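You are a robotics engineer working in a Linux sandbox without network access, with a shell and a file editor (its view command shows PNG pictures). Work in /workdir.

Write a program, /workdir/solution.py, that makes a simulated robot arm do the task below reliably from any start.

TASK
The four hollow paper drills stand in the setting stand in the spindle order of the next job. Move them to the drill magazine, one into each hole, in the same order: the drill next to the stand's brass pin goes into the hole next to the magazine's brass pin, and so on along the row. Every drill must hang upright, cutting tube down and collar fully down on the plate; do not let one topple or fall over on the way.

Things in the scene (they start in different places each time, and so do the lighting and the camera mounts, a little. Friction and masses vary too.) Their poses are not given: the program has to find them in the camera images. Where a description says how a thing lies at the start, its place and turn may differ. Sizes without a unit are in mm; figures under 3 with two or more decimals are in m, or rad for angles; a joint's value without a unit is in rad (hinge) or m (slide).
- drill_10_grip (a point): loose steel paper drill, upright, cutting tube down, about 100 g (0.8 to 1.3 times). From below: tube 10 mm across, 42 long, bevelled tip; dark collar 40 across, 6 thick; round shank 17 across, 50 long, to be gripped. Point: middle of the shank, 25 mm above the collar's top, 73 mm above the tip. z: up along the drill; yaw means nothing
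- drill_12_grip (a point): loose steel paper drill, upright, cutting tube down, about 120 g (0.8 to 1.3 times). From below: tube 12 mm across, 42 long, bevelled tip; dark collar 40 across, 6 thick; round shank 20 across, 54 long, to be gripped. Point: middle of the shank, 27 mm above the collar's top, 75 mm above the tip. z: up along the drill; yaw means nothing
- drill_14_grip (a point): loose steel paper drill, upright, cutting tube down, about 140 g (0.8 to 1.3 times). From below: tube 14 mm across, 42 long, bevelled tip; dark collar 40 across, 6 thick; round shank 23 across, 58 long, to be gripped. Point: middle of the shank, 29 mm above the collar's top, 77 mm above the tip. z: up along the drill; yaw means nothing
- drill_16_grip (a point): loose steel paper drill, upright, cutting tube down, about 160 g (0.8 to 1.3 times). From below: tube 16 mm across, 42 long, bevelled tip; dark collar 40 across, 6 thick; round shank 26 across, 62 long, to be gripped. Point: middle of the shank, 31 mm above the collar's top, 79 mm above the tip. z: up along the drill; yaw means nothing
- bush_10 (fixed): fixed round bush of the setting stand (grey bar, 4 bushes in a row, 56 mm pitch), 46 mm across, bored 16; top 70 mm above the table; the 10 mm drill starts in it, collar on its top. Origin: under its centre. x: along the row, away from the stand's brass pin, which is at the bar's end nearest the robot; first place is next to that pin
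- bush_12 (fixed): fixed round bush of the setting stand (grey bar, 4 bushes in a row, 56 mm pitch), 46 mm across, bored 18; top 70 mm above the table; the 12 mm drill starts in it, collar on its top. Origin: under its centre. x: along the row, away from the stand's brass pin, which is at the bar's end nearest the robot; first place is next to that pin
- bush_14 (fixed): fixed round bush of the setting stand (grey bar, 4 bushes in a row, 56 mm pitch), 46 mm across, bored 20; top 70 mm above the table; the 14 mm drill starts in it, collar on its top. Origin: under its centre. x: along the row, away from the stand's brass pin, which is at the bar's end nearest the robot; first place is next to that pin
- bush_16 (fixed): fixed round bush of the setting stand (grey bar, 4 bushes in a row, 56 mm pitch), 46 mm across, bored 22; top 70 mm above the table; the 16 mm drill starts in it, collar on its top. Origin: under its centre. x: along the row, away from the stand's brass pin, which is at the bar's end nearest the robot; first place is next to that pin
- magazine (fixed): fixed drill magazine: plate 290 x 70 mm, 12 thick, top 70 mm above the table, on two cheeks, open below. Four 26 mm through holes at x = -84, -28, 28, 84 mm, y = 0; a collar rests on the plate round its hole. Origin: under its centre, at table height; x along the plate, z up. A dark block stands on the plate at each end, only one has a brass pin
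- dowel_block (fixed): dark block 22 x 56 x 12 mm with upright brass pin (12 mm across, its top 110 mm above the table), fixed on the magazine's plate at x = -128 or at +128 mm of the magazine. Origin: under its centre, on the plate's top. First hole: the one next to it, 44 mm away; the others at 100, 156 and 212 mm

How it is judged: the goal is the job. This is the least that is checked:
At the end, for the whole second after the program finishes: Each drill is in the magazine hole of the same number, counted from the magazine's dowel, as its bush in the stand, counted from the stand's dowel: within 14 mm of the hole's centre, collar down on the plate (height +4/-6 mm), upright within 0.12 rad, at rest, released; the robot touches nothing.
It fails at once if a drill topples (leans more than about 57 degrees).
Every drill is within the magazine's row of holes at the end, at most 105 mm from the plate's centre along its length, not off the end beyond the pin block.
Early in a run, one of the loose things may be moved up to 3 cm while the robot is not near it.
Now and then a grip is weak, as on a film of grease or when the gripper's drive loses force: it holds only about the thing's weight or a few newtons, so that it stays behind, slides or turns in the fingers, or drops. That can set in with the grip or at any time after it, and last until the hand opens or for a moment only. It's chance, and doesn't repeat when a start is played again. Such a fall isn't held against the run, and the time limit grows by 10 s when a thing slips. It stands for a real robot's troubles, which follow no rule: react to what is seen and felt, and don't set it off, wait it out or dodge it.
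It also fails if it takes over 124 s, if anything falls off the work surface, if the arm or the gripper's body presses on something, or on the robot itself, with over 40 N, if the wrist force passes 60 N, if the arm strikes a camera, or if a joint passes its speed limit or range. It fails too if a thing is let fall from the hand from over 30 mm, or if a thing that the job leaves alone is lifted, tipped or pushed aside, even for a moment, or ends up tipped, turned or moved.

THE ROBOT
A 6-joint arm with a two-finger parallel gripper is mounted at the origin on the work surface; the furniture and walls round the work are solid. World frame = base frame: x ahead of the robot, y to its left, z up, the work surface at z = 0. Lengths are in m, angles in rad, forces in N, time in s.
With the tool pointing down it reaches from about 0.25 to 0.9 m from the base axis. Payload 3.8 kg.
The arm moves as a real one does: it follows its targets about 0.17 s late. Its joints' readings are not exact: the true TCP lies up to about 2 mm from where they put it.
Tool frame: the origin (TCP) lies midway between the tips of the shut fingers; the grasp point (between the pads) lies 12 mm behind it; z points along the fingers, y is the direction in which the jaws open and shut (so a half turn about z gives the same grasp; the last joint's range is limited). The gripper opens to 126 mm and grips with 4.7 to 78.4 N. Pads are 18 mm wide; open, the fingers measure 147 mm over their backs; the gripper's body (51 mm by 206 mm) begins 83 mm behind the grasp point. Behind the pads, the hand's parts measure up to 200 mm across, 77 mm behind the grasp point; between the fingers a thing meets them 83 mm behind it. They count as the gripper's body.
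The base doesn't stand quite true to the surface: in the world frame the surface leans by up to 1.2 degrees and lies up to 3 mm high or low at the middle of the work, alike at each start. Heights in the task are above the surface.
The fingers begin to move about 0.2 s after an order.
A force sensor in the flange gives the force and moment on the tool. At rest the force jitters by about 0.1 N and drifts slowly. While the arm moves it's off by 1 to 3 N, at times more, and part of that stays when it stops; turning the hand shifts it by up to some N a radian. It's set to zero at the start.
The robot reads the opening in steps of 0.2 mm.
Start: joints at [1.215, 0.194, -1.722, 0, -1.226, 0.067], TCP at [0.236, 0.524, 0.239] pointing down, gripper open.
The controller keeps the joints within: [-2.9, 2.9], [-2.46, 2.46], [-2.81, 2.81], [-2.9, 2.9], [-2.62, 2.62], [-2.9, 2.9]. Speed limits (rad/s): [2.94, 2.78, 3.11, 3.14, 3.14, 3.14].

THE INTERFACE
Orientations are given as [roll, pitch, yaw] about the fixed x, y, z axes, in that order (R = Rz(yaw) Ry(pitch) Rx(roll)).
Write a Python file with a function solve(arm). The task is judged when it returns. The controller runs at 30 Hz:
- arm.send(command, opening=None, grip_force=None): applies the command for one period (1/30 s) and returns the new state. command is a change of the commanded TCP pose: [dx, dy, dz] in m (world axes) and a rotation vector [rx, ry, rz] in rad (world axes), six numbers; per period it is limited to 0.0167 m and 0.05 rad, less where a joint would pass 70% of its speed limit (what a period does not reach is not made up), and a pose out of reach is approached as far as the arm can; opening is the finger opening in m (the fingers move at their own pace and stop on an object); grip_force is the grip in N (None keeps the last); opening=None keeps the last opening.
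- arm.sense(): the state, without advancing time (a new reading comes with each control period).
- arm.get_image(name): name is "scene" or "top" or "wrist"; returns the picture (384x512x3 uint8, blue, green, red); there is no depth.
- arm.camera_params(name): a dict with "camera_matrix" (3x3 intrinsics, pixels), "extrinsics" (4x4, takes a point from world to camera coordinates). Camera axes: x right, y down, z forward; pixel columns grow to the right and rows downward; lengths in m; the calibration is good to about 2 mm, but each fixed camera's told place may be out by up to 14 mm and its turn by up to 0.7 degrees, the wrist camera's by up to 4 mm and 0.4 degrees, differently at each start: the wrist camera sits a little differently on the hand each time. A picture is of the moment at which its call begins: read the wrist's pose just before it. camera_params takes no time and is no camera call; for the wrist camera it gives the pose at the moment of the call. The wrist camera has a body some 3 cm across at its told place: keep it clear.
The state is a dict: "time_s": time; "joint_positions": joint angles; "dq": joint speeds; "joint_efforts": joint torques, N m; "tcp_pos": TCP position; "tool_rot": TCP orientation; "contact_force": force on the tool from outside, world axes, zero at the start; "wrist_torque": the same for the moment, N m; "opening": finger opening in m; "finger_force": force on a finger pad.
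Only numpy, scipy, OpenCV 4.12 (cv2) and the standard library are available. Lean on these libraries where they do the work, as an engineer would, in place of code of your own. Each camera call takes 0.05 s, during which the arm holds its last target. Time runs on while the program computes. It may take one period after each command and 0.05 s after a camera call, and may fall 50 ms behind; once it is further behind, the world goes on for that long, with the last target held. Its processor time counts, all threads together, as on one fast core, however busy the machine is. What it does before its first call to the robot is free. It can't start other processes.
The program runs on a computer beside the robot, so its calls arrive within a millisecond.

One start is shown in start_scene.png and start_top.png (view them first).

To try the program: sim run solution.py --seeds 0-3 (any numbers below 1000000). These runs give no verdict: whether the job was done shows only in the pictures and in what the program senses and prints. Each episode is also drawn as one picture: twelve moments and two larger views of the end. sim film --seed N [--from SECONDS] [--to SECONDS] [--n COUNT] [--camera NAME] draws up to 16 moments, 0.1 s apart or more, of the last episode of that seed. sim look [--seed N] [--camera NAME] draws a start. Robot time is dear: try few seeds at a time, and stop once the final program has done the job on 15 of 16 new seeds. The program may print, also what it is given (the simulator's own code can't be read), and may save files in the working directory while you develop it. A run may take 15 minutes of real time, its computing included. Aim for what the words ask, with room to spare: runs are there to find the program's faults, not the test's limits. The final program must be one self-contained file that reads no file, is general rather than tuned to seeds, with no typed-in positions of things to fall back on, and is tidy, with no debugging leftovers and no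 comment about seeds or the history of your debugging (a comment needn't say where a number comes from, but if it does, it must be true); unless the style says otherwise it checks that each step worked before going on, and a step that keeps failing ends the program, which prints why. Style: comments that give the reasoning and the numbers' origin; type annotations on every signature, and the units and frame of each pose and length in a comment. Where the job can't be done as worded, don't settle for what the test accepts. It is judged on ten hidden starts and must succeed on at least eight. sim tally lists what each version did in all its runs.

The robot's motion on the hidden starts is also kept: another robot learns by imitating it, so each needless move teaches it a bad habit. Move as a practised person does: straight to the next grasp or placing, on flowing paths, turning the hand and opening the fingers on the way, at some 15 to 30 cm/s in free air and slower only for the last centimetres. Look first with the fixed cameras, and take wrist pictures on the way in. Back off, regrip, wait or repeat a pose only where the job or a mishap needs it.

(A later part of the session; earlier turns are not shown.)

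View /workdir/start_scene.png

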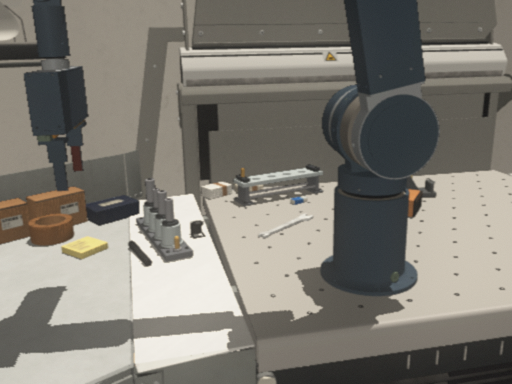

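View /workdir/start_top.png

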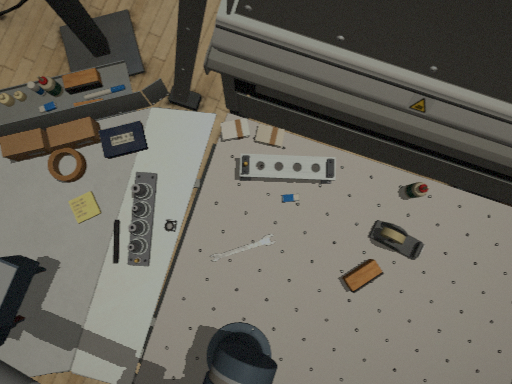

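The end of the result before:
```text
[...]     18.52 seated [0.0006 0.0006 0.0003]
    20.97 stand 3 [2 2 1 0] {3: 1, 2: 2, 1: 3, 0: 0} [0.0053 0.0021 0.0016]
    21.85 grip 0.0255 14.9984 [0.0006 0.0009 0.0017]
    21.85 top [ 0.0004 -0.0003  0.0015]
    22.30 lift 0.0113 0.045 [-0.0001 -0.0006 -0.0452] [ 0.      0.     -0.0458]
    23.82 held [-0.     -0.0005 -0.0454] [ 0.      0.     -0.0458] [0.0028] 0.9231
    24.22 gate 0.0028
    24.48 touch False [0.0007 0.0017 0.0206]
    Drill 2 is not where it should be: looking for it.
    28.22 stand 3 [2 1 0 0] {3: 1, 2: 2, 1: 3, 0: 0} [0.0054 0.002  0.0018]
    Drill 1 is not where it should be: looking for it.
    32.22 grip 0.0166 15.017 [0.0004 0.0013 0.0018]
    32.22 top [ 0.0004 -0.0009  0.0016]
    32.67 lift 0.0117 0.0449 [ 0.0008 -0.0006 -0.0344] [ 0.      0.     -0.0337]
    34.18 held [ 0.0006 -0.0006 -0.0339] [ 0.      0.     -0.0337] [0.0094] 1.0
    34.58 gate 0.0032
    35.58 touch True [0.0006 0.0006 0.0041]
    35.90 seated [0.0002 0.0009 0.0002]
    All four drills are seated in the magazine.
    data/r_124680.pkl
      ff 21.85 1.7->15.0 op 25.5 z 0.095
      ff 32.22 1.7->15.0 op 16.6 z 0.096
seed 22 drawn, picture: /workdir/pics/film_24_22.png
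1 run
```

View /workdir/pics/film_24_22.png

```bash
cd /workdir; sed -n '1,440p' solution.py
```

```bash
cd /workdir; sed -n '441,$p' solution.py; awk 'length>110' solution.py | wc -l
```

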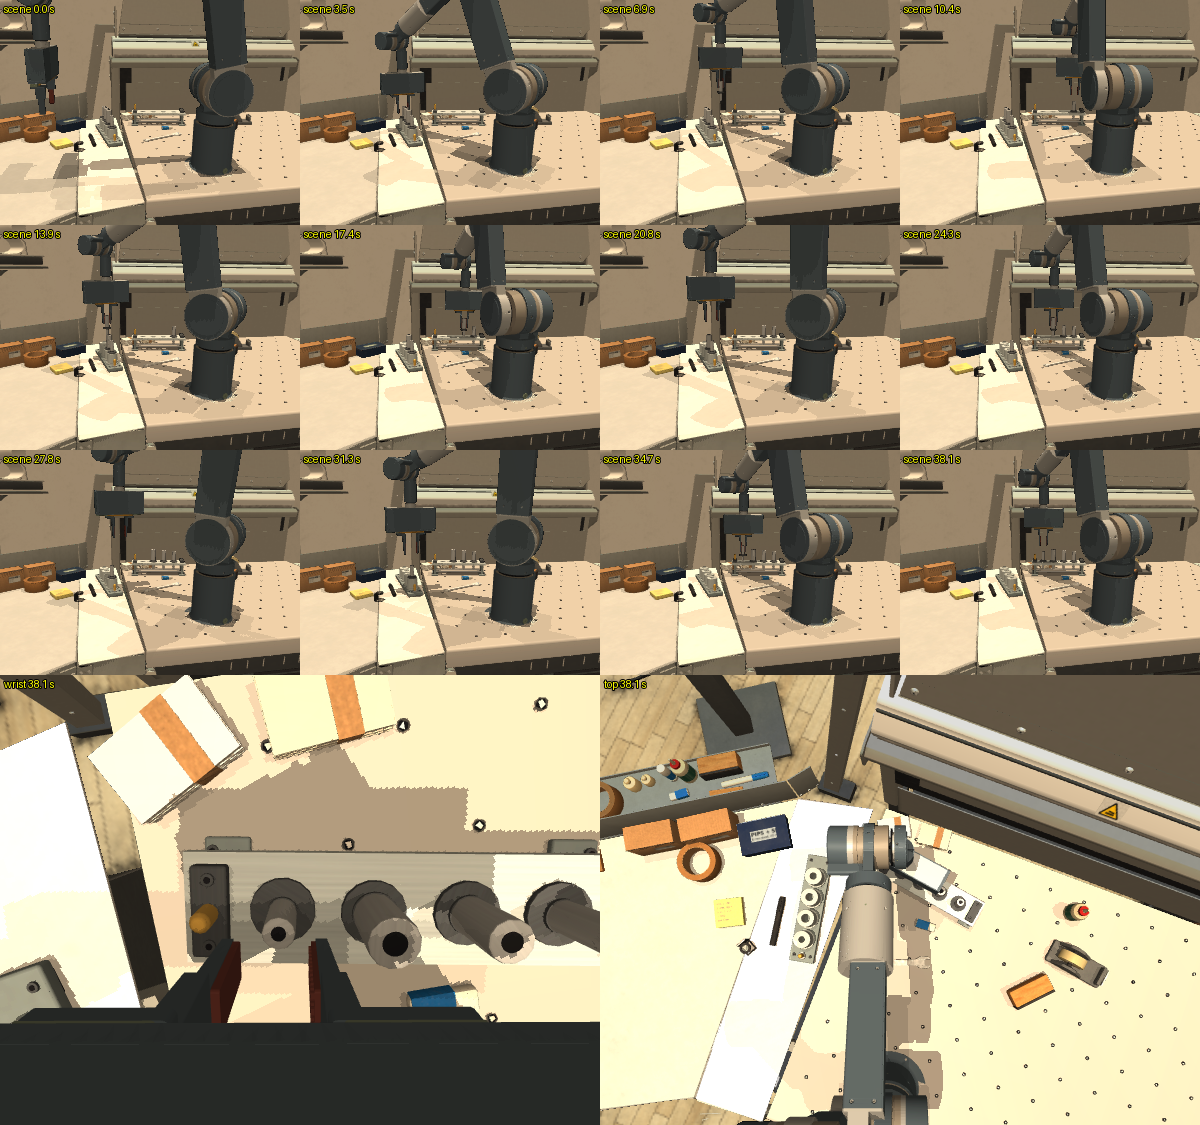

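```text
"""Move four paper drills from the setting stand to the drill magazine, keeping their order.

The top camera finds stand, magazine and their brass pins to about 3 cm. The wrist camera,
calibrated on the fingers it sees, refines drills and holes to about 1 mm on the way in, and
watches how the drill hangs in the hand. Each collar is set down by touch.

Units are m, rad, N and s, and px in pictures. Positions are in the world (base) frame unless
a comment names the tool frame or a row frame. A row frame belongs to the stand or the
magazine: origin on the table under the row's middle, x along the row away from the brass
pin, z up. A row pose is that frame's [x, y, z, yaw] in the world.
"""
from dataclasses import dataclass
from functools import cached_property
from typing import Any, Callable, Optional, Sequence

import cv2
import numpy as np
from scipy.optimize import least_squares
from scipy.spatial.transform import Rotation

Array = np.ndarray
UP = np.array([0.0, 0.0, 1.0])

# From the task's description (m; x in the row frame, heights above the table).
PLACES = np.array([-0.084, -0.028, 0.028, 0.084])  # x of bushes and holes, first place first
BLOCK_X = 0.128          # the magazine's end blocks; the pin is on the one at -x
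SEAT_Z = 0.070           # top of bushes and plate
PLATE_THICK = 0.012
BLOCK_Z = 0.082          # top of the end blocks
HOLE_RADIUS = 0.013
COLLAR_RADIUS = 0.020
COLLAR_THICK = 0.006
TUBE_LENGTH = 0.042
SHANK_WIDTHS = np.array([0.017, 0.020, 0.023, 0.026])
SHANK_LENGTHS = np.array([0.050, 0.054, 0.058, 0.062])
TOP_HEIGHTS = SEAT_Z + COLLAR_THICK + SHANK_LENGTHS  # shank tops of seated drills
GRASP_BEHIND_TCP = 0.012
REACH = (0.25, 0.9)      # from the base axis
PERIOD = 1 / 30          # s
PICTURE_TIME = 0.05      # s

# Radius (m) of the dark bore in each shank's top, triangulated from wrist pictures.
BORE_RADII = np.array([0.00375, 0.0045, 0.00525, 0.006])
CHAMFER = 0.001          # m, of hole rims and blocks, by eye from wrist pictures
TOP_CAMERA_DOUBT = 0.04  # m: 14 mm, plus 0.7 degrees at 1.4 m, plus the table's lean and a pixel


class JobFailed(Exception):
    """A step keeps failing; the message says which."""


# ---------------------------------------------------------------- pictures and outlines

@dataclass
class View:
    """A picture and its camera, posed in the world or in the tool frame."""
    image: Array      # BGR
    matrix: Array     # intrinsics, px
    rotation: Array   # camera axes in the view's frame
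    centre: Array     # camera position in the view's frame, m

    def project(self, points: Array) -> Array:
        """Pixels of points (m, the view's frame)."""
        rays = (points.reshape(-1, 3) - self.centre) @ (self.rotation @ self.matrix.T)
        return (rays[:, :2] / rays[:, 2:]).reshape(*points.shape[:-1], 2)

    def on_plane(self, pixels: Array, z: float) -> Array:
        """Points (m, the view's frame) where the pixels' rays meet the plane at z."""
        rays = np.c_[pixels, np.ones(len(pixels))] @ (self.rotation @ np.linalg.inv(self.matrix)).T
        return self.centre + rays * (z - self.centre[2]) / rays[:, 2:]

    @cached_property
    def brightness(self) -> Array:
        """Log brightness: its differences are the same in light and in shadow."""
        return np.log(cv2.cvtColor(self.image, cv2.COLOR_BGR2GRAY).astype(np.float32) + 5)


def take_view(arm: Any, camera: str) -> View:
    """A picture with the camera's told pose in the world."""
    params = arm.camera_params(camera)
    pose = np.linalg.inv(params["extrinsics"])
    return View(arm.get_image(camera), np.array(params["camera_matrix"]), pose[:3, :3], pose[:3, 3])


def sample(image: Array, pixels: Array) -> Array:
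    """Interpolated values of a float32 image at a two-dimensional table of pixels."""
    return cv2.remap(image, pixels.astype(np.float32), None, cv2.INTER_LINEAR,
                     borderMode=cv2.BORDER_REPLICATE)


def grid(*axes: Sequence[float]) -> Array:
    """Every combination of the axes' values, one in each row."""
    return np.stack(np.meshgrid(*axes, indexing="ij"), -1).reshape(-1, len(axes))


def spokes(count: int) -> Array:
    """Level unit vectors, evenly spread round the circle."""
    angles = np.linspace(0, 2 * np.pi, count, endpoint=False)
    return np.c_[np.cos(angles), np.sin(angles), np.zeros(count)]


def row_to_world(poses: Array, points: Array) -> Array:
    """Row-frame points (m) in the world, for one row pose or a list of them."""
    x, y, z, yaw = (np.reshape(p, np.shape(p) + (1,) * (points.ndim - 1)) for p in poses.T)
    along, across, up = np.moveaxis(points, -1, 0)
    return np.stack([x + np.cos(yaw) * along - np.sin(yaw) * across,
                     y + np.sin(yaw) * along + np.cos(yaw) * across, z + up], -1)


def straddle(points: Array, outward: Array) -> Array:
    """An outline: for each edge point (m) a pair of points, on its dark and its light side."""
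    return np.stack([points - outward, points + outward], -2)


def contrast(view: View, outlines: Array) -> Array:
    """Score from -1 to 1 of each placed outline. A pair counts nearly in full from 25 % of
    contrast on, so that a few strong stray edges cannot outvote the rest."""
    pixels = view.project(outlines).reshape(len(outlines), -1, 2)
    values = sample(view.brightness, pixels)
    return np.tanh((values[:, 1::2] - values[:, ::2]) / 0.15).mean(1)


def fit_outline(view: View, place: Callable[[Array], Array], start: Array,
                spread: Array) -> tuple[Array, float]:
    """Pull the outline place(params) onto the picture's edges, from within 4 px of them.

    spread is how far each parameter may be off. Returns the parameters and the share of the
    outline that ends within 1 px of an edge. Edges are taken in colour, since plate and table
    can be equally bright.
    """
    colours = np.log(view.image.astype(np.float32) + 30)
    params = start
    for reach in (5, 3, 2):  # px
        pairs = view.project(place(params))
        middles, normals = pairs.mean(1), pairs[:, 1] - pairs[:, 0]
        normals /= np.linalg.norm(normals, axis=1, keepdims=True)
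        steps = np.arange(-reach - 0.5, reach + 0.6, 0.5)
        profiles = sample(colours, middles[:, None] + normals[:, None] * steps[:, None])
        slopes = np.linalg.norm(profiles[:, 2:] - profiles[:, :-2], axis=2)
        weights = (slopes + 1e-6) * (abs(steps[1:-1] - steps[1 + slopes.argmax(1), None]) <= 1)
        edges = middles + normals * (weights @ steps[1:-1] / weights.sum(1))[:, None]
        found = slopes.max(1) > 0.07

        def misses(trial: Array) -> Array:
            gaps = ((view.project(place(trial)).mean(1) - edges) * normals).sum(1)
            return np.r_[gaps[found], (trial - start) / spread]

        fit = least_squares(misses, params, loss="cauchy", f_scale=0.7, x_scale=spread, max_nfev=8)
        params = fit.x
    return params, float(np.sum(abs(fit.fun[:found.sum()]) < 1) / len(found))


def stand_outline() -> Array:
    """The stand's bar, darker than the table, and the collars on their light bushes (m, row
    frame). The bar measures about 290 x 68 x 12 mm in the pictures."""
    parts = []
    for side in (-1, 1):
        parts.append(straddle(grid(np.linspace(-0.135, 0.135, 10), [side * 0.035], [0.006]),
                              np.array([0, side * 0.006, -0.006])))
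        parts.append(straddle(grid([side * 0.146], [-0.025, -0.012, 0.012, 0.025], [0.006]),
                              np.array([side * 0.006, 0, -0.006])))
    for x in PLACES:
        parts.append(straddle([x, 0, SEAT_Z + 0.003] + 0.019 * spokes(8),
                              0.003 * spokes(8) - [0, 0, 0.003]))
    return np.concatenate(parts)


def magazine_outline(holes: Sequence[int], eye: Array, per_hole: int) -> Array:
    """The end blocks and the given empty holes (m, row frame) as seen from eye (m, row frame):
    a block's side that faces the eye is dark down to the plate."""
    parts = []
    for end in (-BLOCK_X, BLOCK_X):
        for side in (-1, 1):
            for xs, ys, outward in (([end + side * 0.011], [-0.02, -0.012, 0.012, 0.02], [side, 0, 0]),
                                    ([end - 0.005, end + 0.005], [side * 0.028], [0, side, 0])):
                edge = grid(xs, ys, [BLOCK_Z - CHAMFER])
                edge[(eye - edge) @ outward > 0, 2] = SEAT_Z
                parts.append(straddle(edge, 0.003 * np.array(outward)))
    for x in PLACES[list(holes)]:
        parts.append(straddle([x, 0, SEAT_Z - CHAMFER] + HOLE_RADIUS * spokes(per_hole),
                              0.003 * spokes(per_hole)))
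    return np.concatenate(parts)


def finger_outline(opening: float) -> Array:
    """The dark fingers' silhouette in the wrist camera (m, tool frame). The sizes were fitted
    to the wrist pictures of many camera mounts, whose errors average out."""
    front, back, tip, thick = 0.0095, -0.0076, -0.003, 0.0082
    pad = opening / 2
    finger = np.concatenate([
        straddle(grid([front], pad + np.linspace(0.004, 0.007, 4), [tip]), np.array([0.001, 0, 0])),
        straddle(grid([front], [pad + thick], np.linspace(-0.008, -0.034, 8)),
                 np.array([0.0008, 0.0006, 0])),
        straddle(grid(np.linspace(-0.006, 0.006, 8), [pad], [tip]), np.array([0, -0.001, 0])),
        straddle(grid([back], [pad], np.linspace(-0.006, -0.026, 8)),
                 np.array([-0.0007, -0.0007, 0]))])
    return np.concatenate([finger, finger * [1, -1, 1]])


# ---------------------------------------------------------------- finding things

def find_brass(view: View) -> Array:
    """Pixels of the 8 spots within the arm's reach that look most like a pin: redder than all
    of a ring of 5 px (15 mm) round them, which a stripe of tape or a wooden edge is not."""
    blue, _, red = cv2.split(view.image.astype(np.float32) + 15)
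    redness = cv2.GaussianBlur(np.log(red / blue), (0, 0), 1.2)
    spots = redness - cv2.dilate(redness, cv2.circle(np.zeros((11, 11), np.uint8), (5, 5), 5, 1))
    peaks = spots == cv2.dilate(spots, np.ones((7, 7), np.uint8))
    pixels = np.argwhere(peaks)[np.argsort(-spots[peaks]), ::-1]
    radii = np.linalg.norm(view.on_plane(pixels, SEAT_Z)[:, :2], axis=1)
    return pixels[(radii > 0.2) & (radii < REACH[1])][:8]


def find_row(view: View, outline: Array, pins: Array, name: str) -> Array:
    """Row pose of the stand or the magazine in the top view: its outline is swung round every
    possible pin (m, world), and the best few matches are refined. Both have their pin about
    BLOCK_X from the middle; 4 mm either way cover a pixel's error."""
    arm, yaw = grid(BLOCK_X + np.array([-0.004, 0, 0.004]), np.radians(np.arange(0, 360, 2))).T
    swing = np.c_[arm * np.cos(yaw), arm * np.sin(yaw), 0 * arm, yaw]
    poses = np.c_[pins[:, :2], np.zeros((len(pins), 2))][:, None] + swing
    listed = poses.reshape(-1, 4)
    radii = np.linalg.norm(row_to_world(listed, grid(PLACES, [0], [0])), axis=2)
    reachable = (radii.min(1) > REACH[0]) & (radii.max(1) < REACH[1])
    scores = (reachable * contrast(view, row_to_world(listed, outline))).reshape(len(pins), -1)
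    best = np.argsort(-scores.max(1))[:4]
    steps = np.linspace(-1, 1, 5)
    poses = (poses[best, scores[best].argmax(1), None]
             + grid(0.004 * steps, 0.004 * steps, [0], 0.03 * steps)).reshape(-1, 4)
    scores = contrast(view, row_to_world(poses, outline))
    if scores.max() < 0.5:
        raise JobFailed(f"the top camera does not show the {name}")
    return poses[scores.argmax()]


def find_fixtures(view: View) -> tuple[Array, Array]:
    """Row poses of the stand and of the magazine from the top view. A pin's spot is its middle:
    96 mm above the table on the magazine and about 30 mm on the stand."""
    spots = find_brass(view)
    stand = find_row(view, stand_outline(), view.on_plane(spots, 0.03), "stand")
    pins = view.on_plane(spots, 0.096)
    pins = pins[np.linalg.norm(pins - row_to_world(stand, np.array([-BLOCK_X, 0, 0.096])), axis=1) > 0.05]
    # Light from straight above makes the holes faint, so they get few points.
    return stand, find_row(view, magazine_outline(range(4), view.centre * UP, 6), pins, "magazine")


def find_mount_error(view: View, opening: float) -> Array:
    """The wrist camera's true place less its told place (m, tool frame), from a tool-frame view
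    of the open fingers. Its turn of up to 0.4 degrees is absorbed too, at the fingers' depth."""
    outline = finger_outline(opening)
    steps = np.arange(-0.007, 0.0071, 0.001)
    shifts = grid(steps, steps, [-0.003, 0, 0.003])
    start = shifts[contrast(view, outline - shifts[:, None, None]).argmax()]
    error, share = fit_outline(view, lambda shift: outline - shift, start, np.full(3, 0.004))
    if share < 0.4:
        raise JobFailed("the wrist camera does not show the fingers where they should be")
    return error


def fit_circle(points: Array) -> tuple[Array, Array]:
    """Centre and radius of the circle through 2-D points, or through each of several sets."""
    terms = np.concatenate([2 * points, np.ones_like(points[..., :1])], -1)
    solution = (np.linalg.pinv(terms) @ (points ** 2).sum(-1, keepdims=True))[..., 0]
    return solution[..., :2], np.sqrt(abs(solution[..., 2] + (solution[..., :2] ** 2).sum(-1)))


def rough_discs(grey: Array) -> list[Array]:
    """[column, row, radius] in px of what may be bores, from 0.35 to 0.12 m away: whole ones
    show as blobs, and the Hough transform adds near ones that are partly hidden."""
    params = cv2.SimpleBlobDetector_Params()
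    params.minThreshold, params.maxThreshold, params.thresholdStep = 16, 176, 8
    params.minArea, params.maxArea = 50, 1400
    params.minConvexity, params.minInertiaRatio = 0.9, 0.4
    discs = [np.r_[blob.pt, blob.size / 2] for blob in cv2.SimpleBlobDetector_create(params).detect(grey)]
    toned = cv2.GaussianBlur(cv2.LUT(grey, np.uint8(16 * np.sqrt(np.arange(256)))), (0, 0), 0.8)
    arcs = cv2.HoughCircles(toned, cv2.HOUGH_GRADIENT_ALT, 1, 3, param1=120, param2=0.4,
                            minRadius=8, maxRadius=21)
    return discs + ([] if arcs is None else list(arcs[0]))


def find_bores(view: View, down: float, slack: float) -> list[tuple[Array, float]]:
    """Dark level discs in a wrist view, each as the ray to its centre and its radius, both for
    1 m of depth along z. down is the sign of z away from the camera in the view's frame. The
    hand, which is as dark, may hide up to half of a disc; the rest must be round to slack (px)."""
    grey = cv2.cvtColor(view.image, cv2.COLOR_BGR2GRAY)
    shades, rays = grey.astype(np.float32), spokes(48)[:, :2]
    triples = (np.arange(48)[:, None] + [0, 9, 18]) % 48
    bores = []
    for *middle, rough in rough_discs(grey):
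        radii = rough + np.arange(-3.5, 3.6, 0.5)
        profiles = sample(shades, middle + rays[:, None] * radii[:, None])
        clear = profiles[:, -1] > 1.3 * profiles[:, 0] + 5
        if clear.mean() < 0.45:
            continue
        slopes = np.diff(profiles)
        weights = np.maximum(slopes - 0.4 * slopes.max(1, keepdims=True), 1e-6)
        pixels = middle + rays * (weights @ (radii[1:] - 0.25) / weights.sum(1))[:, None]
        rim = (view.on_plane(pixels, view.centre[2] + down) - view.centre)[:, :2]
        # Of the circles through three rim points, take the one that most others lie on.
        centres, sizes = fit_circle(rim[triples])
        misses = abs(np.linalg.norm(rim - centres[:, None], axis=2) - sizes[:, None])
        fitting = max(clear & (misses * view.matrix[0, 0] < slack), key=np.sum)
        if fitting.mean() >= 0.45:
            centre, radius = fit_circle(rim[fitting])
            if all(np.linalg.norm(centre - ray[:2]) > size for ray, size in bores):
                bores.append((np.r_[centre, down], float(radius)))
    return bores


def in_clear_view(view: View, points: Array) -> Array:
    """Which points (m, the view's frame) a wrist view shows past the hand. In the picture the
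    gripper's body begins near row 280, and the nearly shut fingers' tips near row 215."""
    column, row = np.moveaxis(view.project(points), -1, 0)
    limit = np.where((column > 80) & (column < 360), 210, 270)
    return (column > 8) & (column < view.image.shape[1] - 8) & (row > 8) & (row < limit)


def refine_magazine(view: View, pose: Array, holes: Sequence[int], collar: Array,
                    doubt: float) -> Optional[Array]:
    """The magazine's row pose from a wrist view, searched within doubt (m) of pose. collar is
    the middle (m, world) of the held drill's collar, which hides a part of the view."""
    eye = Rotation.from_euler("z", -pose[3]).apply(view.centre - pose[:3])
    outline = magazine_outline(holes, eye, 16)

    def visible(at: Array) -> Array:
        points = row_to_world(at, outline.mean(1))
        past_collar = np.linalg.norm(view.on_plane(view.project(points), collar[2]) - collar, axis=1)
        return outline[in_clear_view(view, points) & (past_collar > COLLAR_RADIUS + 0.003)]

    steps = np.arange(-doubt, doubt + 1e-6, 0.003)
    fine = [-0.0015, 0, 0.0015]
    for offsets in (grid(steps, steps, [0], [-0.02, 0.02]),
                    grid(fine, fine, [-0.008, -0.004, 0, 0.004, 0.008], np.linspace(-0.03, 0.03, 7))):
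        shown = visible(pose)
        if len(shown) < 20:
            return None
        pose = pose + offsets[contrast(view, row_to_world(pose + offsets, shown)).argmax()]
    pose, share = fit_outline(view, lambda at: row_to_world(at, shown), pose,
                              np.array([0.004, 0.004, 0.008, 0.03]))
    return pose if share > 0.4 else None


def find_top(view: View, size: int, near: Array, down: float) -> Optional[Array]:
    """The shank's top (m, the view's frame) of a close, upright drill of known size, within 12 mm
    sideways and 30 mm in height of near. Its depth comes from the bore's apparent size."""
    tops = [view.centre + ray * BORE_RADII[size] / radius for ray, radius in find_bores(view, down, 0.5)]
    tops = [top for top in tops if np.linalg.norm((top - near) / [0.012, 0.012, 0.03]) < 1]
    return min(tops, key=lambda top: np.linalg.norm(top - near), default=None)


def find_standing(view: View, seat: Array, sizes: Sequence[int]) -> Optional[Array]:
    """Middle of the collar's underside (m, world) of a drill that stands in the bush or hole at
    seat (m, world) and has the bore of one of the sizes, to half the step between them."""
    for ray, radius in find_bores(view, -1, 1.0):
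        for size in sizes:
            rise = COLLAR_THICK + SHANK_LENGTHS[size]
            depth = view.centre[2] - seat[2] - rise
            found = view.centre + depth * ray - rise * UP
            if np.linalg.norm(found - seat) < 0.011 and abs(radius * depth - BORE_RADII[size]) < 0.000375:
                return found
    return None


@dataclass
class Held:
    """A drill in the hand."""
    size: int     # index into SHANK_WIDTHS
    top: Array    # middle of the shank's top: m, tool frame
    axis: Array   # unit vector from there towards the tip, tool frame

    def seat(self) -> Array:
        """Middle of the collar's underside (m, tool frame)."""
        return self.top + (SHANK_LENGTHS[self.size] + COLLAR_THICK) * self.axis


def find_held(view: View, held: Held) -> Optional[Held]:
    """How a drill hangs now, from a tool-frame view: the bore gives the shank's top, which is
    looked for mostly further down, and the collar's front how far it has swung between the pads."""
    top = find_top(view, held.size, held.top + [0, 0, 0.012], 1)
    if top is None:
        return None
    front = spokes(48)[spokes(48)[:, 0] > 0.7]

    def swung(angle: float) -> Held:
        return Held(held.size, top, np.array([np.sin(angle), 0, np.cos(angle)]))

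    def collar(angle: Array) -> Array:
        # Pictures of seated drills put the collar's upper rim 0.8 mm inside its radius.
        middle = top + SHANK_LENGTHS[held.size] * swung(angle[0]).axis
        return straddle(middle + (COLLAR_RADIUS - 0.0008) * front, 0.001 * front)

    angles = grid(np.linspace(-0.2, 0.2, 41))
    scores = contrast(view, np.array([collar(angle) for angle in angles])) - abs(angles[:, 0])
    angle, share = fit_outline(view, collar, angles[scores.argmax()], np.array([0.05]))
    return swung(angle[0] if share > 0.6 else 0.0)


class Stand:
    """The stand and what the wrist camera has seen of its drills."""

    def __init__(self, pose: Array) -> None:
        self.pose = pose                    # row pose from the top camera
        self.shift = np.zeros(3)            # true place less that pose: m, world
        self.outline = row_to_world(pose, stand_outline())                        # m, world
        self.rough_tops = row_to_world(pose, grid(PLACES, [0], [TOP_HEIGHTS.mean()]))  # m, world
        self.views: list[tuple[View, list[tuple[Array, float]], list[int]]] = []  # bores, places
        self.tops: dict[int, Array] = {}    # by place: the shank's top (m, world)
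        self.sizes: dict[int, int] = {}     # by place: index into SHANK_WIDTHS, by sight

    def seat(self, place: int) -> Array:
        """Where a drill's axis meets the top of its bush (m, world)."""
        if place in self.tops:
            return self.tops[place] - (COLLAR_THICK + SHANK_LENGTHS[self.sizes[place]]) * UP
        return row_to_world(self.pose, np.array([PLACES[place], 0, SEAT_Z])) + self.shift

    def match(self, shift: Array) -> tuple[float, list[tuple[int, Array, Array, float]]]:
        """Pair bores with places if the stand is off by shift (m, world). Returns a score and
        the sightings as (place, camera position, ray, radius). Places in plain view without a
        bore count against the shift, and the bar's outline for it: that tells it from a shift
        that is a whole pitch out, even if a screw's head passes for a bore."""
        tops, outline = self.rough_tops + shift, self.outline + shift
        score, sightings = -10 * float(np.linalg.norm(shift)), []
        for view, bores, filled in self.views:
            shown = outline[in_clear_view(view, outline).all(1)]
            if len(shown):
                score += 0.3 * len(shown) * contrast(view, shown[None])[0]
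            depth = view.centre[2] - tops[0, 2]
            for place in filled:
                near = [(place, view.centre, ray, radius) for ray, radius in bores
                        if np.linalg.norm(view.centre + depth * ray - tops[place]) < 0.011]
                sightings += near[:1]
                score += 1 if near else -int(in_clear_view(view, tops[place]))
        return score, sightings

    def observe(self, view: View, filled: Sequence[int]) -> list[int]:
        """Add a wrist view; filled lists the places that still hold a drill. Returns the
        places whose drill this view shows."""
        depth = view.centre[2] - TOP_HEIGHTS.mean()
        bores = [(ray, radius) for ray, radius in find_bores(view, -1, 1.0)
                 if 0.85 * BORE_RADII[0] < radius * depth < 1.15 * BORE_RADII[-1]]
        self.views.append((view, bores, list(filled)))
```

```text
        shifts = [view.centre + depth * ray - top for ray, _ in bores for top in self.rough_tops]
        # Once a drill has been taken out, the shift is proven and no other is tried.
        shifts = [self.shift] + [s for s in shifts if len(filled) == 4 and np.linalg.norm(s) < TOP_CAMERA_DOUBT]
        _, sightings = max(map(self.match, shifts), key=lambda match: match[0])
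        if len(sightings) < 2:
            return []
        places, eyes, rays, radii = map(np.array, zip(*sightings))
        # Bores differ by 14 % or more. A smeared one may pass for the next size, which costs
        # about 1 mm of aim; the fingers have the last word on the size.
        misfits = np.log(radii[:, None] * (eyes[:, 2:] - TOP_HEIGHTS) / BORE_RADII) ** 2
        self.sizes = {place: int(misfits[places == place].sum(0).argmin()) for place in places.tolist()}
        heights = TOP_HEIGHTS[[self.sizes[place] for place in places]]

        def seen_at(level: float) -> Array:
            return eyes + rays * (eyes[:, 2] - heights - level)[:, None]

        def misses(params: Array) -> Array:
            """Over the row pose and each drill's play in its bush (m, world): parallax and pitch
            give the table's height, which base lean and offset keep to some 5 mm."""
            row = row_to_world(params[:4], grid(PLACES, [0], [0]))[:, :2] + params[4:].reshape(4, 2)
            return np.r_[(seen_at(params[2])[:, :2] - row[places]).ravel() / 0.0007,
                         params[4:] / 0.001, params[2] / 0.005, (params[3] - self.pose[3]) / 0.03]

        pose = least_squares(misses, np.r_[self.pose, np.zeros(8)], method="lm").x[:4]
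        self.shift = pose[:3] - self.pose[:3]
        self.tops = dict(zip(places.tolist(), seen_at(pose[2])))  # the latest, nearest sightings stay
        return [place for place, eye, _, _ in sightings if eye is view.centre]


# ---------------------------------------------------------------- motion

FREE_SPEED = 0.28        # m/s
LIFT_SPEED = 0.16        # m/s
SURVEY_SPEED = 0.17      # m/s; at FREE_SPEED a dim scene smears by half a bore's width
ACCELERATION = 0.6       # m/s^2, along the path and in bends; harder stops leave the arm 4 mm short
TURN_RATE = 1.2          # rad/s; the controller allows 1.5
TOUCH_SPEED = 0.01       # m/s; the arm is stiff: touching down at twice this gave nearly 40 N
GRIP_FORCE = 15.0        # N: 7 times the heaviest drill, yet a blocked one slides well under 60 N


def pointing_down(yaw: float) -> Rotation:
    """The tool's orientation with the fingers down and the camera's side at yaw (rad, world)."""
    return Rotation.from_euler("xyz", [np.pi, 0, yaw])


class Hand:
    """The arm, with its commanded pose kept here, since the controller only takes changes."""

    def __init__(self, arm: Any) -> None:
        self.arm = arm
        self.state = arm.sense()
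        self.target = self.position                # m, world
        self.target_rotation = self.rotation       # world
        self.jaws = float(self.state["opening"])   # ordered opening, m
        self.mount_error = np.zeros(3)             # of the wrist camera: m, tool frame

    @property
    def position(self) -> Array:
        """The TCP (m, world)."""
        return np.array(self.state["tcp_pos"])

    @property
    def rotation(self) -> Rotation:
        """The tool's orientation in the world."""
        return Rotation.from_euler("xyz", self.state["tool_rot"])

    def step(self, target: Array, rotation: Rotation) -> None:
        """One period towards a TCP pose (m, world), inside the controller's step limits."""
        shift = target - self.target
        turn = (rotation * self.target_rotation.inv()).as_rotvec()
        shift /= max(1.0, np.linalg.norm(shift) / 0.016)
        turn /= max(1.0, np.linalg.norm(turn) / 0.048)
        self.target = self.target + shift
        self.target_rotation = Rotation.from_rotvec(turn) * self.target_rotation
        self.state = self.arm.send(np.r_[shift, turn], opening=self.jaws, grip_force=GRIP_FORCE)

    def hold_until(self, done: Callable[[], bool], timeout: float) -> bool:
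        """Hold the target until done(), for timeout (s) at most."""
        for _ in range(round(timeout / PERIOD)):
            if done():
                return True
            self.step(self.target, self.target_rotation)
        return done()

    def settle(self) -> None:
        """Let the arm come to rest on its target."""
        self.hold_until(lambda: np.abs(self.state["dq"]).max() < 0.02, 0.6)

    def halt(self) -> None:
        """Stop where the arm is, short of the target, which runs up to 5 cm ahead of it."""
        here = self.position
        while np.linalg.norm(here - self.target) > 1e-6:
            self.step(here, self.target_rotation)
        self.settle()

    def grip_is_weak(self) -> bool:
        """Whether the pads press less than ordered; a sound grip keeps within about 1 % of that."""
        return self.state["finger_force"] < 0.93 * GRIP_FORCE

    def has_lost(self, held: Held) -> bool:
        """Whether the fingers have shut past the shank."""
        return self.state["opening"] < SHANK_WIDTHS[held.size] - 0.004

    def release(self, held: Held) -> None:
        """Open by 6 mm a side, which keeps the fingers clear of the next shank and of the pin."""
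        self.jaws = SHANK_WIDTHS[held.size] + 0.012
        if not self.hold_until(lambda: self.state["opening"] > self.jaws - 0.007, 1.5):
            raise JobFailed("the fingers do not open")

    def look(self) -> tuple[View, View]:
        """One wrist picture, as a view in the world and as a view in the tool frame."""
        self.state = self.arm.sense()
        world = take_view(self.arm, "wrist")
        axes = self.rotation.as_matrix()
        world.centre = world.centre + axes @ self.mount_error
        return world, View(world.image, world.matrix, axes.T @ world.rotation,
                           axes.T @ (world.centre - self.position))


def line(start: Array, end: Array) -> Array:
    """Points (m, world) of a straight path, about 1 mm apart."""
    return np.linspace(start, end, 3 + int(np.linalg.norm(end - start) / 0.001))


def arch(start: Array, end: Array, leave_z: float, top_z: float, enter_z: float) -> Array:
    """Points (m, world) of a path straight up to leave_z, in a curve over top_z and straight
    down from enter_z. The bends are parabolas, about 1.5 times as long as high if there is room."""
    leave_z, top_z = max(leave_z, start[2]), max(top_z, start[2])
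    across = (end - start) * [1, 1, 0]
    bend = across * min(0.5, 1.5 * (top_z - min(leave_z, enter_z)) / (np.linalg.norm(across) + 1e-9))
    t = np.linspace(0, 1, 100)[:, None]
    rise = np.r_[start[:2], top_z] + t ** 2 * bend + (1 - t) ** 2 * (leave_z - top_z) * UP
    fall = np.r_[end[:2], top_z] - (1 - t) ** 2 * bend + t ** 2 * (enter_z - top_z) * UP
    return np.concatenate([line(start, rise[0]), rise, line(rise[-1], fall[0]), fall, line(fall[-1], end)])


def swoop(start: Array, end: Array) -> Array:
    """Points (m, world) of a path down that makes its small way across within the first 10 mm."""
    return arch(start, end, start[2], start[2], start[2] - 0.01)


def timing(path: Array, angles: Array, limits: Array) -> Array:
    """The earliest times (s) at which a path's points (m, world) can be passed from rest to rest,
    given the angle (rad) turned by each point and its speed limit (m/s)."""
    steps = np.diff(path, axis=0)
    lengths = np.linalg.norm(steps, axis=1)
    bends = np.linalg.norm(np.diff(steps / lengths[:, None], axis=0), axis=1)  # rad
    radii = (lengths[:-1] + lengths[1:]) / 2 / (bends + 1e-9)
    speeds = np.zeros(len(path))
    speeds[1:-1] = np.min([limits[1:-1], np.sqrt(ACCELERATION * radii),
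                           (TURN_RATE * lengths / (np.diff(angles) + 1e-9))[:-1]], axis=0)
    # Speed squared changes by at most 2 a s over a way s, looking forwards and backwards.
    gain = 2 * ACCELERATION * np.r_[0, np.cumsum(lengths)]
    squares = np.minimum.accumulate(speeds ** 2 - gain) + gain
    squares = np.minimum.accumulate((squares + gain)[::-1])[::-1] - gain
    speeds = np.sqrt(np.maximum(squares, 1e-8))
    return np.r_[0, np.cumsum(2 * lengths / (speeds[1:] + speeds[:-1]))]


class Move:
    """A timed run along a path. The caller may break in to look and may shift the goal without
    the arm stopping."""

    def __init__(self, hand: Hand, path: Array, rotation: Rotation, creep: float = 0.0,
                 survey: bool = False) -> None:
        """path: TCP points (m, world), the last creep (m) of which go at TOUCH_SPEED. The hand
        turns to rotation (world) over the first 80 % of the way across. With survey, the last
        12 cm across are taken at SURVEY_SPEED."""
        self.hand = hand
        self.path = path[np.r_[True, np.linalg.norm(np.diff(path, axis=0), axis=1) > 1e-7]]
        steps = np.diff(self.path, axis=0, prepend=self.path[:1])
        along = np.cumsum(np.linalg.norm(steps, axis=1))                  # m
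        across = np.cumsum(np.linalg.norm(steps * [1, 1, 0.01], axis=1))  # m; never quite zero
        self.left = along[-1] - along                                     # m
        share = np.clip(across / (0.8 * across[-1] + 1e-9), 0, 1)
        self.turned = share ** 2 * (3 - 2 * share)
        self.start_rotation = hand.target_rotation
        self.turn = (rotation * self.start_rotation.inv()).as_rotvec()    # rad, world

        # Ease into the end.
        limits = np.clip(0.04 + 4 * (self.left - creep), TOUCH_SPEED, FREE_SPEED)
        # Rising and sinking no faster than the bends allow avoids a spurt before and after them.
        limits = np.where(abs(steps[:, 2]) > 0.7 * np.linalg.norm(steps, axis=1),
                          np.minimum(limits, LIFT_SPEED), limits)
        if creep:
            limits[self.left < creep] = TOUCH_SPEED
        if survey:
            limits = np.where(across[-1] - across < 0.12, np.minimum(limits, SURVEY_SPEED), limits)
        self.times = timing(self.path, np.linalg.norm(self.turn) * self.turned, limits)
        self.clock = 0.0                  # s
        self.goal = self.path[-1].copy()  # m, world
        self.offset = np.zeros(3)         # the part of the goal's shift applied so far: m, world
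        self.drift = np.zeros(3)          # its last step: m, world
        # Rising from rest, the elbow breaks loose last, which pulls the hand some 4 mm towards
        # the base for half a second. Aiming that far outwards keeps the rise straight.
        rising = np.interp(0.03, along, self.path[:, 2]) > self.path[0, 2] + 0.029
        self.lean = rising * 0.004 * path[0] * [1, 1, 0] / np.linalg.norm(path[0, :2])  # m, world

    def advance(self, duration: float) -> None:
        """Send the pose that lies duration (s) further on."""
        self.clock += duration
        # A near critically damped filter blends a new goal in within about 0.35 s.
        self.drift = 0.45 * self.drift + 0.14 * (self.goal - self.path[-1] - self.offset)
        self.offset = self.offset + self.drift
        point = np.array([np.interp(self.clock, self.times, axis) for axis in self.path.T])
        point += self.lean * np.interp(self.clock, [0.05, 0.2, 0.35, 0.7], [0, 1, 1, 0])
        turned = np.interp(self.clock, self.times, self.turned)
        self.hand.step(point + self.offset, Rotation.from_rotvec(turned * self.turn) * self.start_rotation)

    def way_left(self) -> float:
        """Length (m) of the path that is still to be commanded."""
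        return float(np.interp(self.clock, self.times, self.left))

    def across_left(self) -> float:
        """Level distance (m) from the TCP to the goal."""
        return float(np.linalg.norm((self.goal - self.hand.position)[:2]))

    def run(self, until: Callable[[], bool] = lambda: False) -> bool:
        """Go on until the condition holds (True) or the goal has been commanded (False)."""
        while not until():
            if self.clock >= self.times[-1] and np.linalg.norm(self.goal - self.hand.target) < 2e-4:
                return False
            self.advance(PERIOD)
        return True

    def look(self) -> tuple[View, View]:
        """A wrist picture under way. Longer steps before and after make up for the time that
        the target is held, so the arm keeps its pace."""
        self.advance(PERIOD + PICTURE_TIME / 2)
        views = self.hand.look()
        self.clock += PICTURE_TIME / 2
        return views


# ---------------------------------------------------------------- the job

CLEAR_Z = TOP_HEIGHTS[-1] + 0.017  # m: fingertips above this pass over every seated drill
OVERVIEW_Z = 0.26   # m: from this TCP height the wrist camera takes in a whole row
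# Fingertips above the collar at the grip (m): the grasp point is within 3 mm of any shank's middle.
TIP_GAP = SHANK_LENGTHS.mean() / 2 - GRASP_BEHIND_TCP
APPROACH_OPENING = SHANK_WIDTHS[-1] + 0.02  # m: 10 mm a side
OVERTRAVEL = 0.005  # m: a collar is aimed this much too low, more than the heights are in doubt
CREEP = OVERTRAVEL + 0.003  # m: the last part of setting down, made at TOUCH_SPEED
TOUCH_FORCE = 4.0   # N: above the 3 N by which motion upsets the sensor
ATTEMPTS = 5


def entry_z(move: Move) -> float:
    """TCP height (m, world) at which a move to set a drill down has its tip 15 mm above the plate."""
    return move.goal[2] + OVERTRAVEL + TUBE_LENGTH + 0.015


class Job:
    """The four transfers, and what is known of the scene."""

    def __init__(self, arm: Any) -> None:
        self.hand = Hand(arm)
        stand, self.rough_magazine = find_fixtures(take_view(arm, "top"))  # row poses
        self.fine_magazine: Optional[Array] = None  # row pose from the wrist camera
        self.stand = Stand(stand)
        self.sizes: dict[int, int] = {}             # by place, as the fingers felt them
        self.hand.mount_error = find_mount_error(self.hand.look()[1], self.hand.jaws)
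        # The hole farthest from the stand is filled first, so no drill passes over another.
        holes = row_to_world(self.rough_magazine, grid(PLACES, [0], [0]))
        self.to_do: list[int] = np.argsort(-np.linalg.norm(holes - stand[:3], axis=1)).tolist()
        # The jaws lie across the stand's row and along the magazine's, so the hand hardly turns.
        self.pick_rotation = pointing_down(stand[3])
        yaw = self.rough_magazine[3] + np.pi / 2
        self.place_rotation = pointing_down(yaw if np.cos(yaw - stand[3]) > 0 else yaw + np.pi)

    def magazine(self) -> Array:
        """The magazine's row pose. Until the wrist camera has seen it, the top camera is taken
        to be as wrong about it as about the stand."""
        if self.fine_magazine is not None:
            return self.fine_magazine
        return self.rough_magazine + np.r_[self.stand.shift[:2], 0, 0]

    def hole(self, place: int) -> Array:
        """A hole's centre on the plate's top (m, world)."""
        return row_to_world(self.magazine(), np.array([PLACES[place], 0, SEAT_Z]))

    def grasp_goal(self, place: int) -> Array:
        """The TCP (m, world) for gripping a drill in the stand."""
        return self.stand.seat(place) + (COLLAR_THICK + TIP_GAP) * UP

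    def seat_goal(self, place: int, held: Held) -> Array:
        """The TCP (m, world) to aim for when setting a drill down in its hole."""
        return self.hole(place) - self.place_rotation.apply(held.seat()) - OVERTRAVEL * UP

    def reach_for(self, place: int) -> Optional[Move]:
        """Head for a drill in the stand, aiming by wrist pictures. Returns the move with the
        descent still to go, or None, stopped above the stand, if the drill is not seen."""
        hand, stand = self.hand, self.stand
        # From higher up and with more pictures while there is only the top camera to go by.
        survey = not stand.tops
        top_z, distances = (0.23, [0.075, 0.04, 0.012]) if survey else (0.21, [0.01])  # m
        path = arch(hand.target, self.grasp_goal(place), CLEAR_Z, top_z, CLEAR_Z + 0.01)
        move = Move(hand, path, self.pick_rotation, survey=survey)
        move.run(lambda: hand.position[2] > CLEAR_Z)
        hand.jaws = APPROACH_OPENING
        # The last picture comes while the fingertips can still stop above the shanks.
        seen, last_chance = False, 0.072 if survey else 0.058  # m of path left
        for distance in distances:
            move.run(lambda: move.across_left() < distance or move.way_left() < last_chance)
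            seen |= place in stand.observe(move.look()[0], self.to_do)
            move.goal = self.grasp_goal(place)
        if seen:
            return move
        hand.settle()  # for a picture without smear
        if place not in stand.observe(hand.look()[0], self.to_do):
            return None
        return Move(hand, swoop(hand.target, self.grasp_goal(place)), self.pick_rotation)

    def close_on(self, move: Move) -> Optional[Held]:
        """Finish a move onto a shank and grip it. The fingers start 0.2 s after their order, by
        when the arm is all but there. Returns the drill, or None if no shank is felt."""
        hand = self.hand
        move.run(lambda: move.way_left() < 0.0015)
        hand.jaws = 0.0
        move.run()
        view = hand.look()[0]  # while the fingers close
        hand.hold_until(lambda: not hand.grip_is_weak(), 0.7)
        misfits = abs(SHANK_WIDTHS - hand.state["opening"])
        if misfits.min() > 0.0015:
            return None
        size = int(misfits.argmin())
        expected = move.goal + (SHANK_LENGTHS[size] - TIP_GAP) * UP  # the shank's top: m, world
        top = find_top(view, size, expected, -1)
        return Held(size, (hand.position - (expected if top is None else top)) * UP, UP)

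    def draw_out(self, held: Held, move: Move) -> bool:
        """Run a move until the tube is about to leave its bush, the last moment at which a poor
        grip can safely be renewed. Returns whether the drill comes along firmly."""
        hand, start_z = self.hand, self.hand.position[2]
        move.run(lambda: hand.grip_is_weak() or hand.position[2] > start_z + 0.005)
        if hand.grip_is_weak():
            return False
        # The hand is some 10 mm up in this picture; a drill left behind is that much lower in it.
        top = find_top(move.look()[1], held.size, held.top, 1)
        if top is not None and top[2] > held.top[2] + 0.006:
            return False
        move.run(lambda: hand.grip_is_weak() or hand.target[2] > start_z + TUBE_LENGTH + 0.01)
        return not hand.grip_is_weak()

    def lower_to_touch(self, held: Held, move: Move) -> bool:
        """Finish a move down, stopping if the drill meets something or leaves the hand. Returns
        whether a touch was felt; a weak grip gives way before TOUCH_FORCE is reached."""
        hand, forces = self.hand, []

        def must_stop() -> bool:
            forces.append(hand.state["contact_force"][2])
            return forces[-1] - np.median(forces[-15:]) > TOUCH_FORCE or hand.has_lost(held)

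        if not (move.run(must_stop) or hand.hold_until(must_stop, 0.15)):
            return False
        hand.step(np.r_[hand.target[:2], hand.position[2]], hand.target_rotation)
        return not hand.has_lost(held)

    def set_back(self, held: Held, top: Array) -> bool:
        """Break off a lift and leave the drill seated again, its shank's top at top (m, world).
        Returns False if it is neither there nor in the hand."""
        hand = self.hand
        hand.halt()
        seen = find_top(hand.look()[0], held.size, top + 0.015 * UP, -1)
        lost = hand.has_lost(held)
        lifted = (hand.position[2] - held.top[2] if seen is None else seen[2]) - top[2]  # m
        if not lost and lifted > OVERTRAVEL:
            goal = np.r_[top[:2], hand.position[2] - lifted - OVERTRAVEL]
            self.lower_to_touch(held, Move(hand, line(hand.target, goal), hand.target_rotation, CREEP))
        hand.release(held)
        return seen is not None or not lost

    def take(self, place: int, move: Move) -> Optional[tuple[Held, Move]]:
        """Finish a move onto an upright drill, grip it and draw it out. Returns it with the move
        to its hole under way, or None if it is gone."""
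        hand, start = self.hand, move.goal.copy()
        for _ in range(ATTEMPTS):
            held = self.close_on(move)
            if held is None:
                return None
            self.sizes[place] = held.size
            top = hand.position + hand.rotation.apply(held.top)  # m, world
            # Straight until the tip is 10 mm out, over at 35 mm above the magazine's pin, and
            # straight again from 20 mm above the plate.
            goal = self.seat_goal(place, held)
            out_z, in_z = start[2] + TUBE_LENGTH, goal[2] + OVERTRAVEL + TUBE_LENGTH
            path = arch(hand.target, goal, out_z + 0.010, in_z + 0.075, in_z + 0.020)
            move = Move(hand, path, self.place_rotation, CREEP, survey=self.fine_magazine is None)
            if self.draw_out(held, move):
                return held, move
            print(f"Weak grip on drill {place + 1}: gripping it anew.")
            if not self.set_back(held, top):
                return None
            move = Move(hand, line(hand.target, start), hand.target_rotation)
        raise JobFailed(f"no firm grip on drill {place + 1} in {ATTEMPTS} tries")

    def aim(self, held: Held, views: tuple[View, View], survey: bool) -> Held:
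        """How the drill hangs, from a wrist picture; with survey, also renew the magazine's pose."""
        held = find_held(views[1], held) or held
        if survey:
            collar = self.hand.position + self.hand.rotation.apply(held.seat())  # m, world
            doubt = 0.021 if self.fine_magazine is None else 0.003  # m, under half a pitch
            pose = refine_magazine(views[0], self.magazine(), self.to_do, collar, doubt)
            if pose is not None:
                self.fine_magazine = pose
        return held

    def carry(self, place: int, held: Held, move: Move) -> Held:
        """Run a move until the tip is 15 mm above its hole, where the arm can still stop, or the
        drill is lost. Returns how it hangs."""
        hand, survey, slipping = self.hand, self.fine_magazine is None, False

        def at_end() -> bool:
            nonlocal slipping
            slipping = slipping or hand.grip_is_weak()
            return hand.has_lost(held) or hand.position[2] < entry_z(move) and move.way_left() < 0.08

        # Once the grip has felt weak the drill may go on sliding, so it is watched more closely.
        planned = (0.09, 0.02) if survey else (0.05,)
        for distance in (0.15, 0.09, 0.05, 0.02):  # m
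            move.run(lambda: at_end() or move.across_left() < distance)
            if (slipping or distance in planned) and not hand.has_lost(held):
                held = self.aim(held, move.look(), survey and distance in planned)
                move.goal = self.seat_goal(place, held)
        move.run(at_end)
        return held

    def is_seated(self, place: int) -> bool:
        """Whether the wrist camera shows the drill's top where it is with the collar down on its
        hole, to the 6 mm to which the two heights are known together."""
        wanted = self.hole(place) + (TOP_HEIGHTS[self.sizes[place]] - SEAT_Z) * UP  # m, world
        top = find_top(self.hand.look()[0], self.sizes[place], wanted, -1)
        return top is not None and top[2] - wanted[2] < 0.006

    def insert(self, place: int, held: Held, move: Move) -> bool:
        """Finish a move into a hole until the collar is down. False if the drill is lost first."""
        hand = self.hand
        for _ in range(ATTEMPTS):
            # The thickest tube has 5 mm of play, and the arm is still closing in at this height.
            if self.fine_magazine is not None and move.across_left() < 0.006:
                touched = self.lower_to_touch(held, move)
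                early = hand.position[2] - move.goal[2] - OVERTRAVEL  # m
                if touched and early < 0.005:
                    self.fine_magazine[2] += early / 2  # touch and sight weigh the same
                    return True
                if not hand.has_lost(held) and self.is_seated(place):
                    return True
            hand.halt()
            if hand.has_lost(held):
                return False
            print(f"Drill {place + 1} is not in line with its hole: aiming again.")
            above = np.r_[move.goal[:2], entry_z(move) + 0.025]  # m, world
            Move(hand, line(hand.target, above), self.place_rotation).run()
            hand.settle()
            held = self.aim(held, hand.look(), True)
            move = Move(hand, swoop(hand.target, self.seat_goal(place, held)), self.place_rotation, CREEP)
            move.run(lambda: hand.position[2] < entry_z(move))
        raise JobFailed(f"drill {place + 1} did not go into its hole in {ATTEMPTS} tries")

    def search(self, place: int) -> Optional[Move]:
        """Look for a missing drill upright in any bush or hole. Returns the move onto it, or
        None if it has dropped into its own hole."""
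        hand = self.hand
        bushes = [i for i in range(4) if i == place or i not in self.to_do]
        rows = [(self.stand.seat, bushes, self.pick_rotation), (self.hole, self.to_do, self.place_rotation)]
        rows.sort(key=lambda row: np.linalg.norm(row[0](place) - hand.position))
        sizes = [self.sizes[place]] if place in self.sizes else range(4)
        for seat_of, places, rotation in rows:
            above = np.r_[(seat_of(1) + seat_of(2))[:2] / 2, OVERVIEW_Z]  # m, world
            move = Move(hand, arch(hand.target, above, CLEAR_Z, OVERVIEW_Z, OVERVIEW_Z), rotation)
            move.run(lambda: hand.position[2] > CLEAR_Z)
            hand.jaws = APPROACH_OPENING
            move.run()
            hand.settle()
            view = hand.look()[0]
            for i in places:
                seat = find_standing(view, seat_of(i), sizes)
                if seat is None:
                    continue
                if np.linalg.norm(seat - self.hole(place)) < HOLE_RADIUS:
                    return None
                goal = seat + (COLLAR_THICK + TIP_GAP) * UP
                return Move(hand, arch(hand.target, goal, OVERVIEW_Z, OVERVIEW_Z, CLEAR_Z + 0.01), rotation)
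        raise JobFailed(f"drill {place + 1} is upright in no bush or hole, so it must have fallen")

    def transfer(self, place: int) -> None:
        """Bring one drill from its bush into its hole."""
        move = self.reach_for(place)
        for _ in range(ATTEMPTS):
            taken = None if move is None else self.take(place, move)
            if taken is not None:
                held, move = taken
                held = self.carry(place, held, move)
                if self.insert(place, held, move):
                    self.hand.release(held)
                    if self.is_seated(place):
                        return
            print(f"Drill {place + 1} is not where it should be: looking for it.")
            move = self.search(place)
            if move is None:
                return
        raise JobFailed(f"drill {place + 1} is not seated after {ATTEMPTS} tries")

    def run(self) -> None:
        """Move all drills, then lift the hand clear."""
        while self.to_do:
            self.transfer(self.to_do[0])
            self.to_do.pop(0)
        hand = self.hand
        Move(hand, line(hand.target, np.r_[hand.target[:2], CLEAR_Z]), hand.target_rotation).run()
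        hand.settle()


def solve(arm: Any) -> None:
    """Do the job, or stop and say why it cannot be done."""
    try:
        Job(arm).run()
    except JobFailed as reason:
        print(f"Stopped: {reason}.")
    else:
        print("All four drills are seated in the magazine.")
1
```

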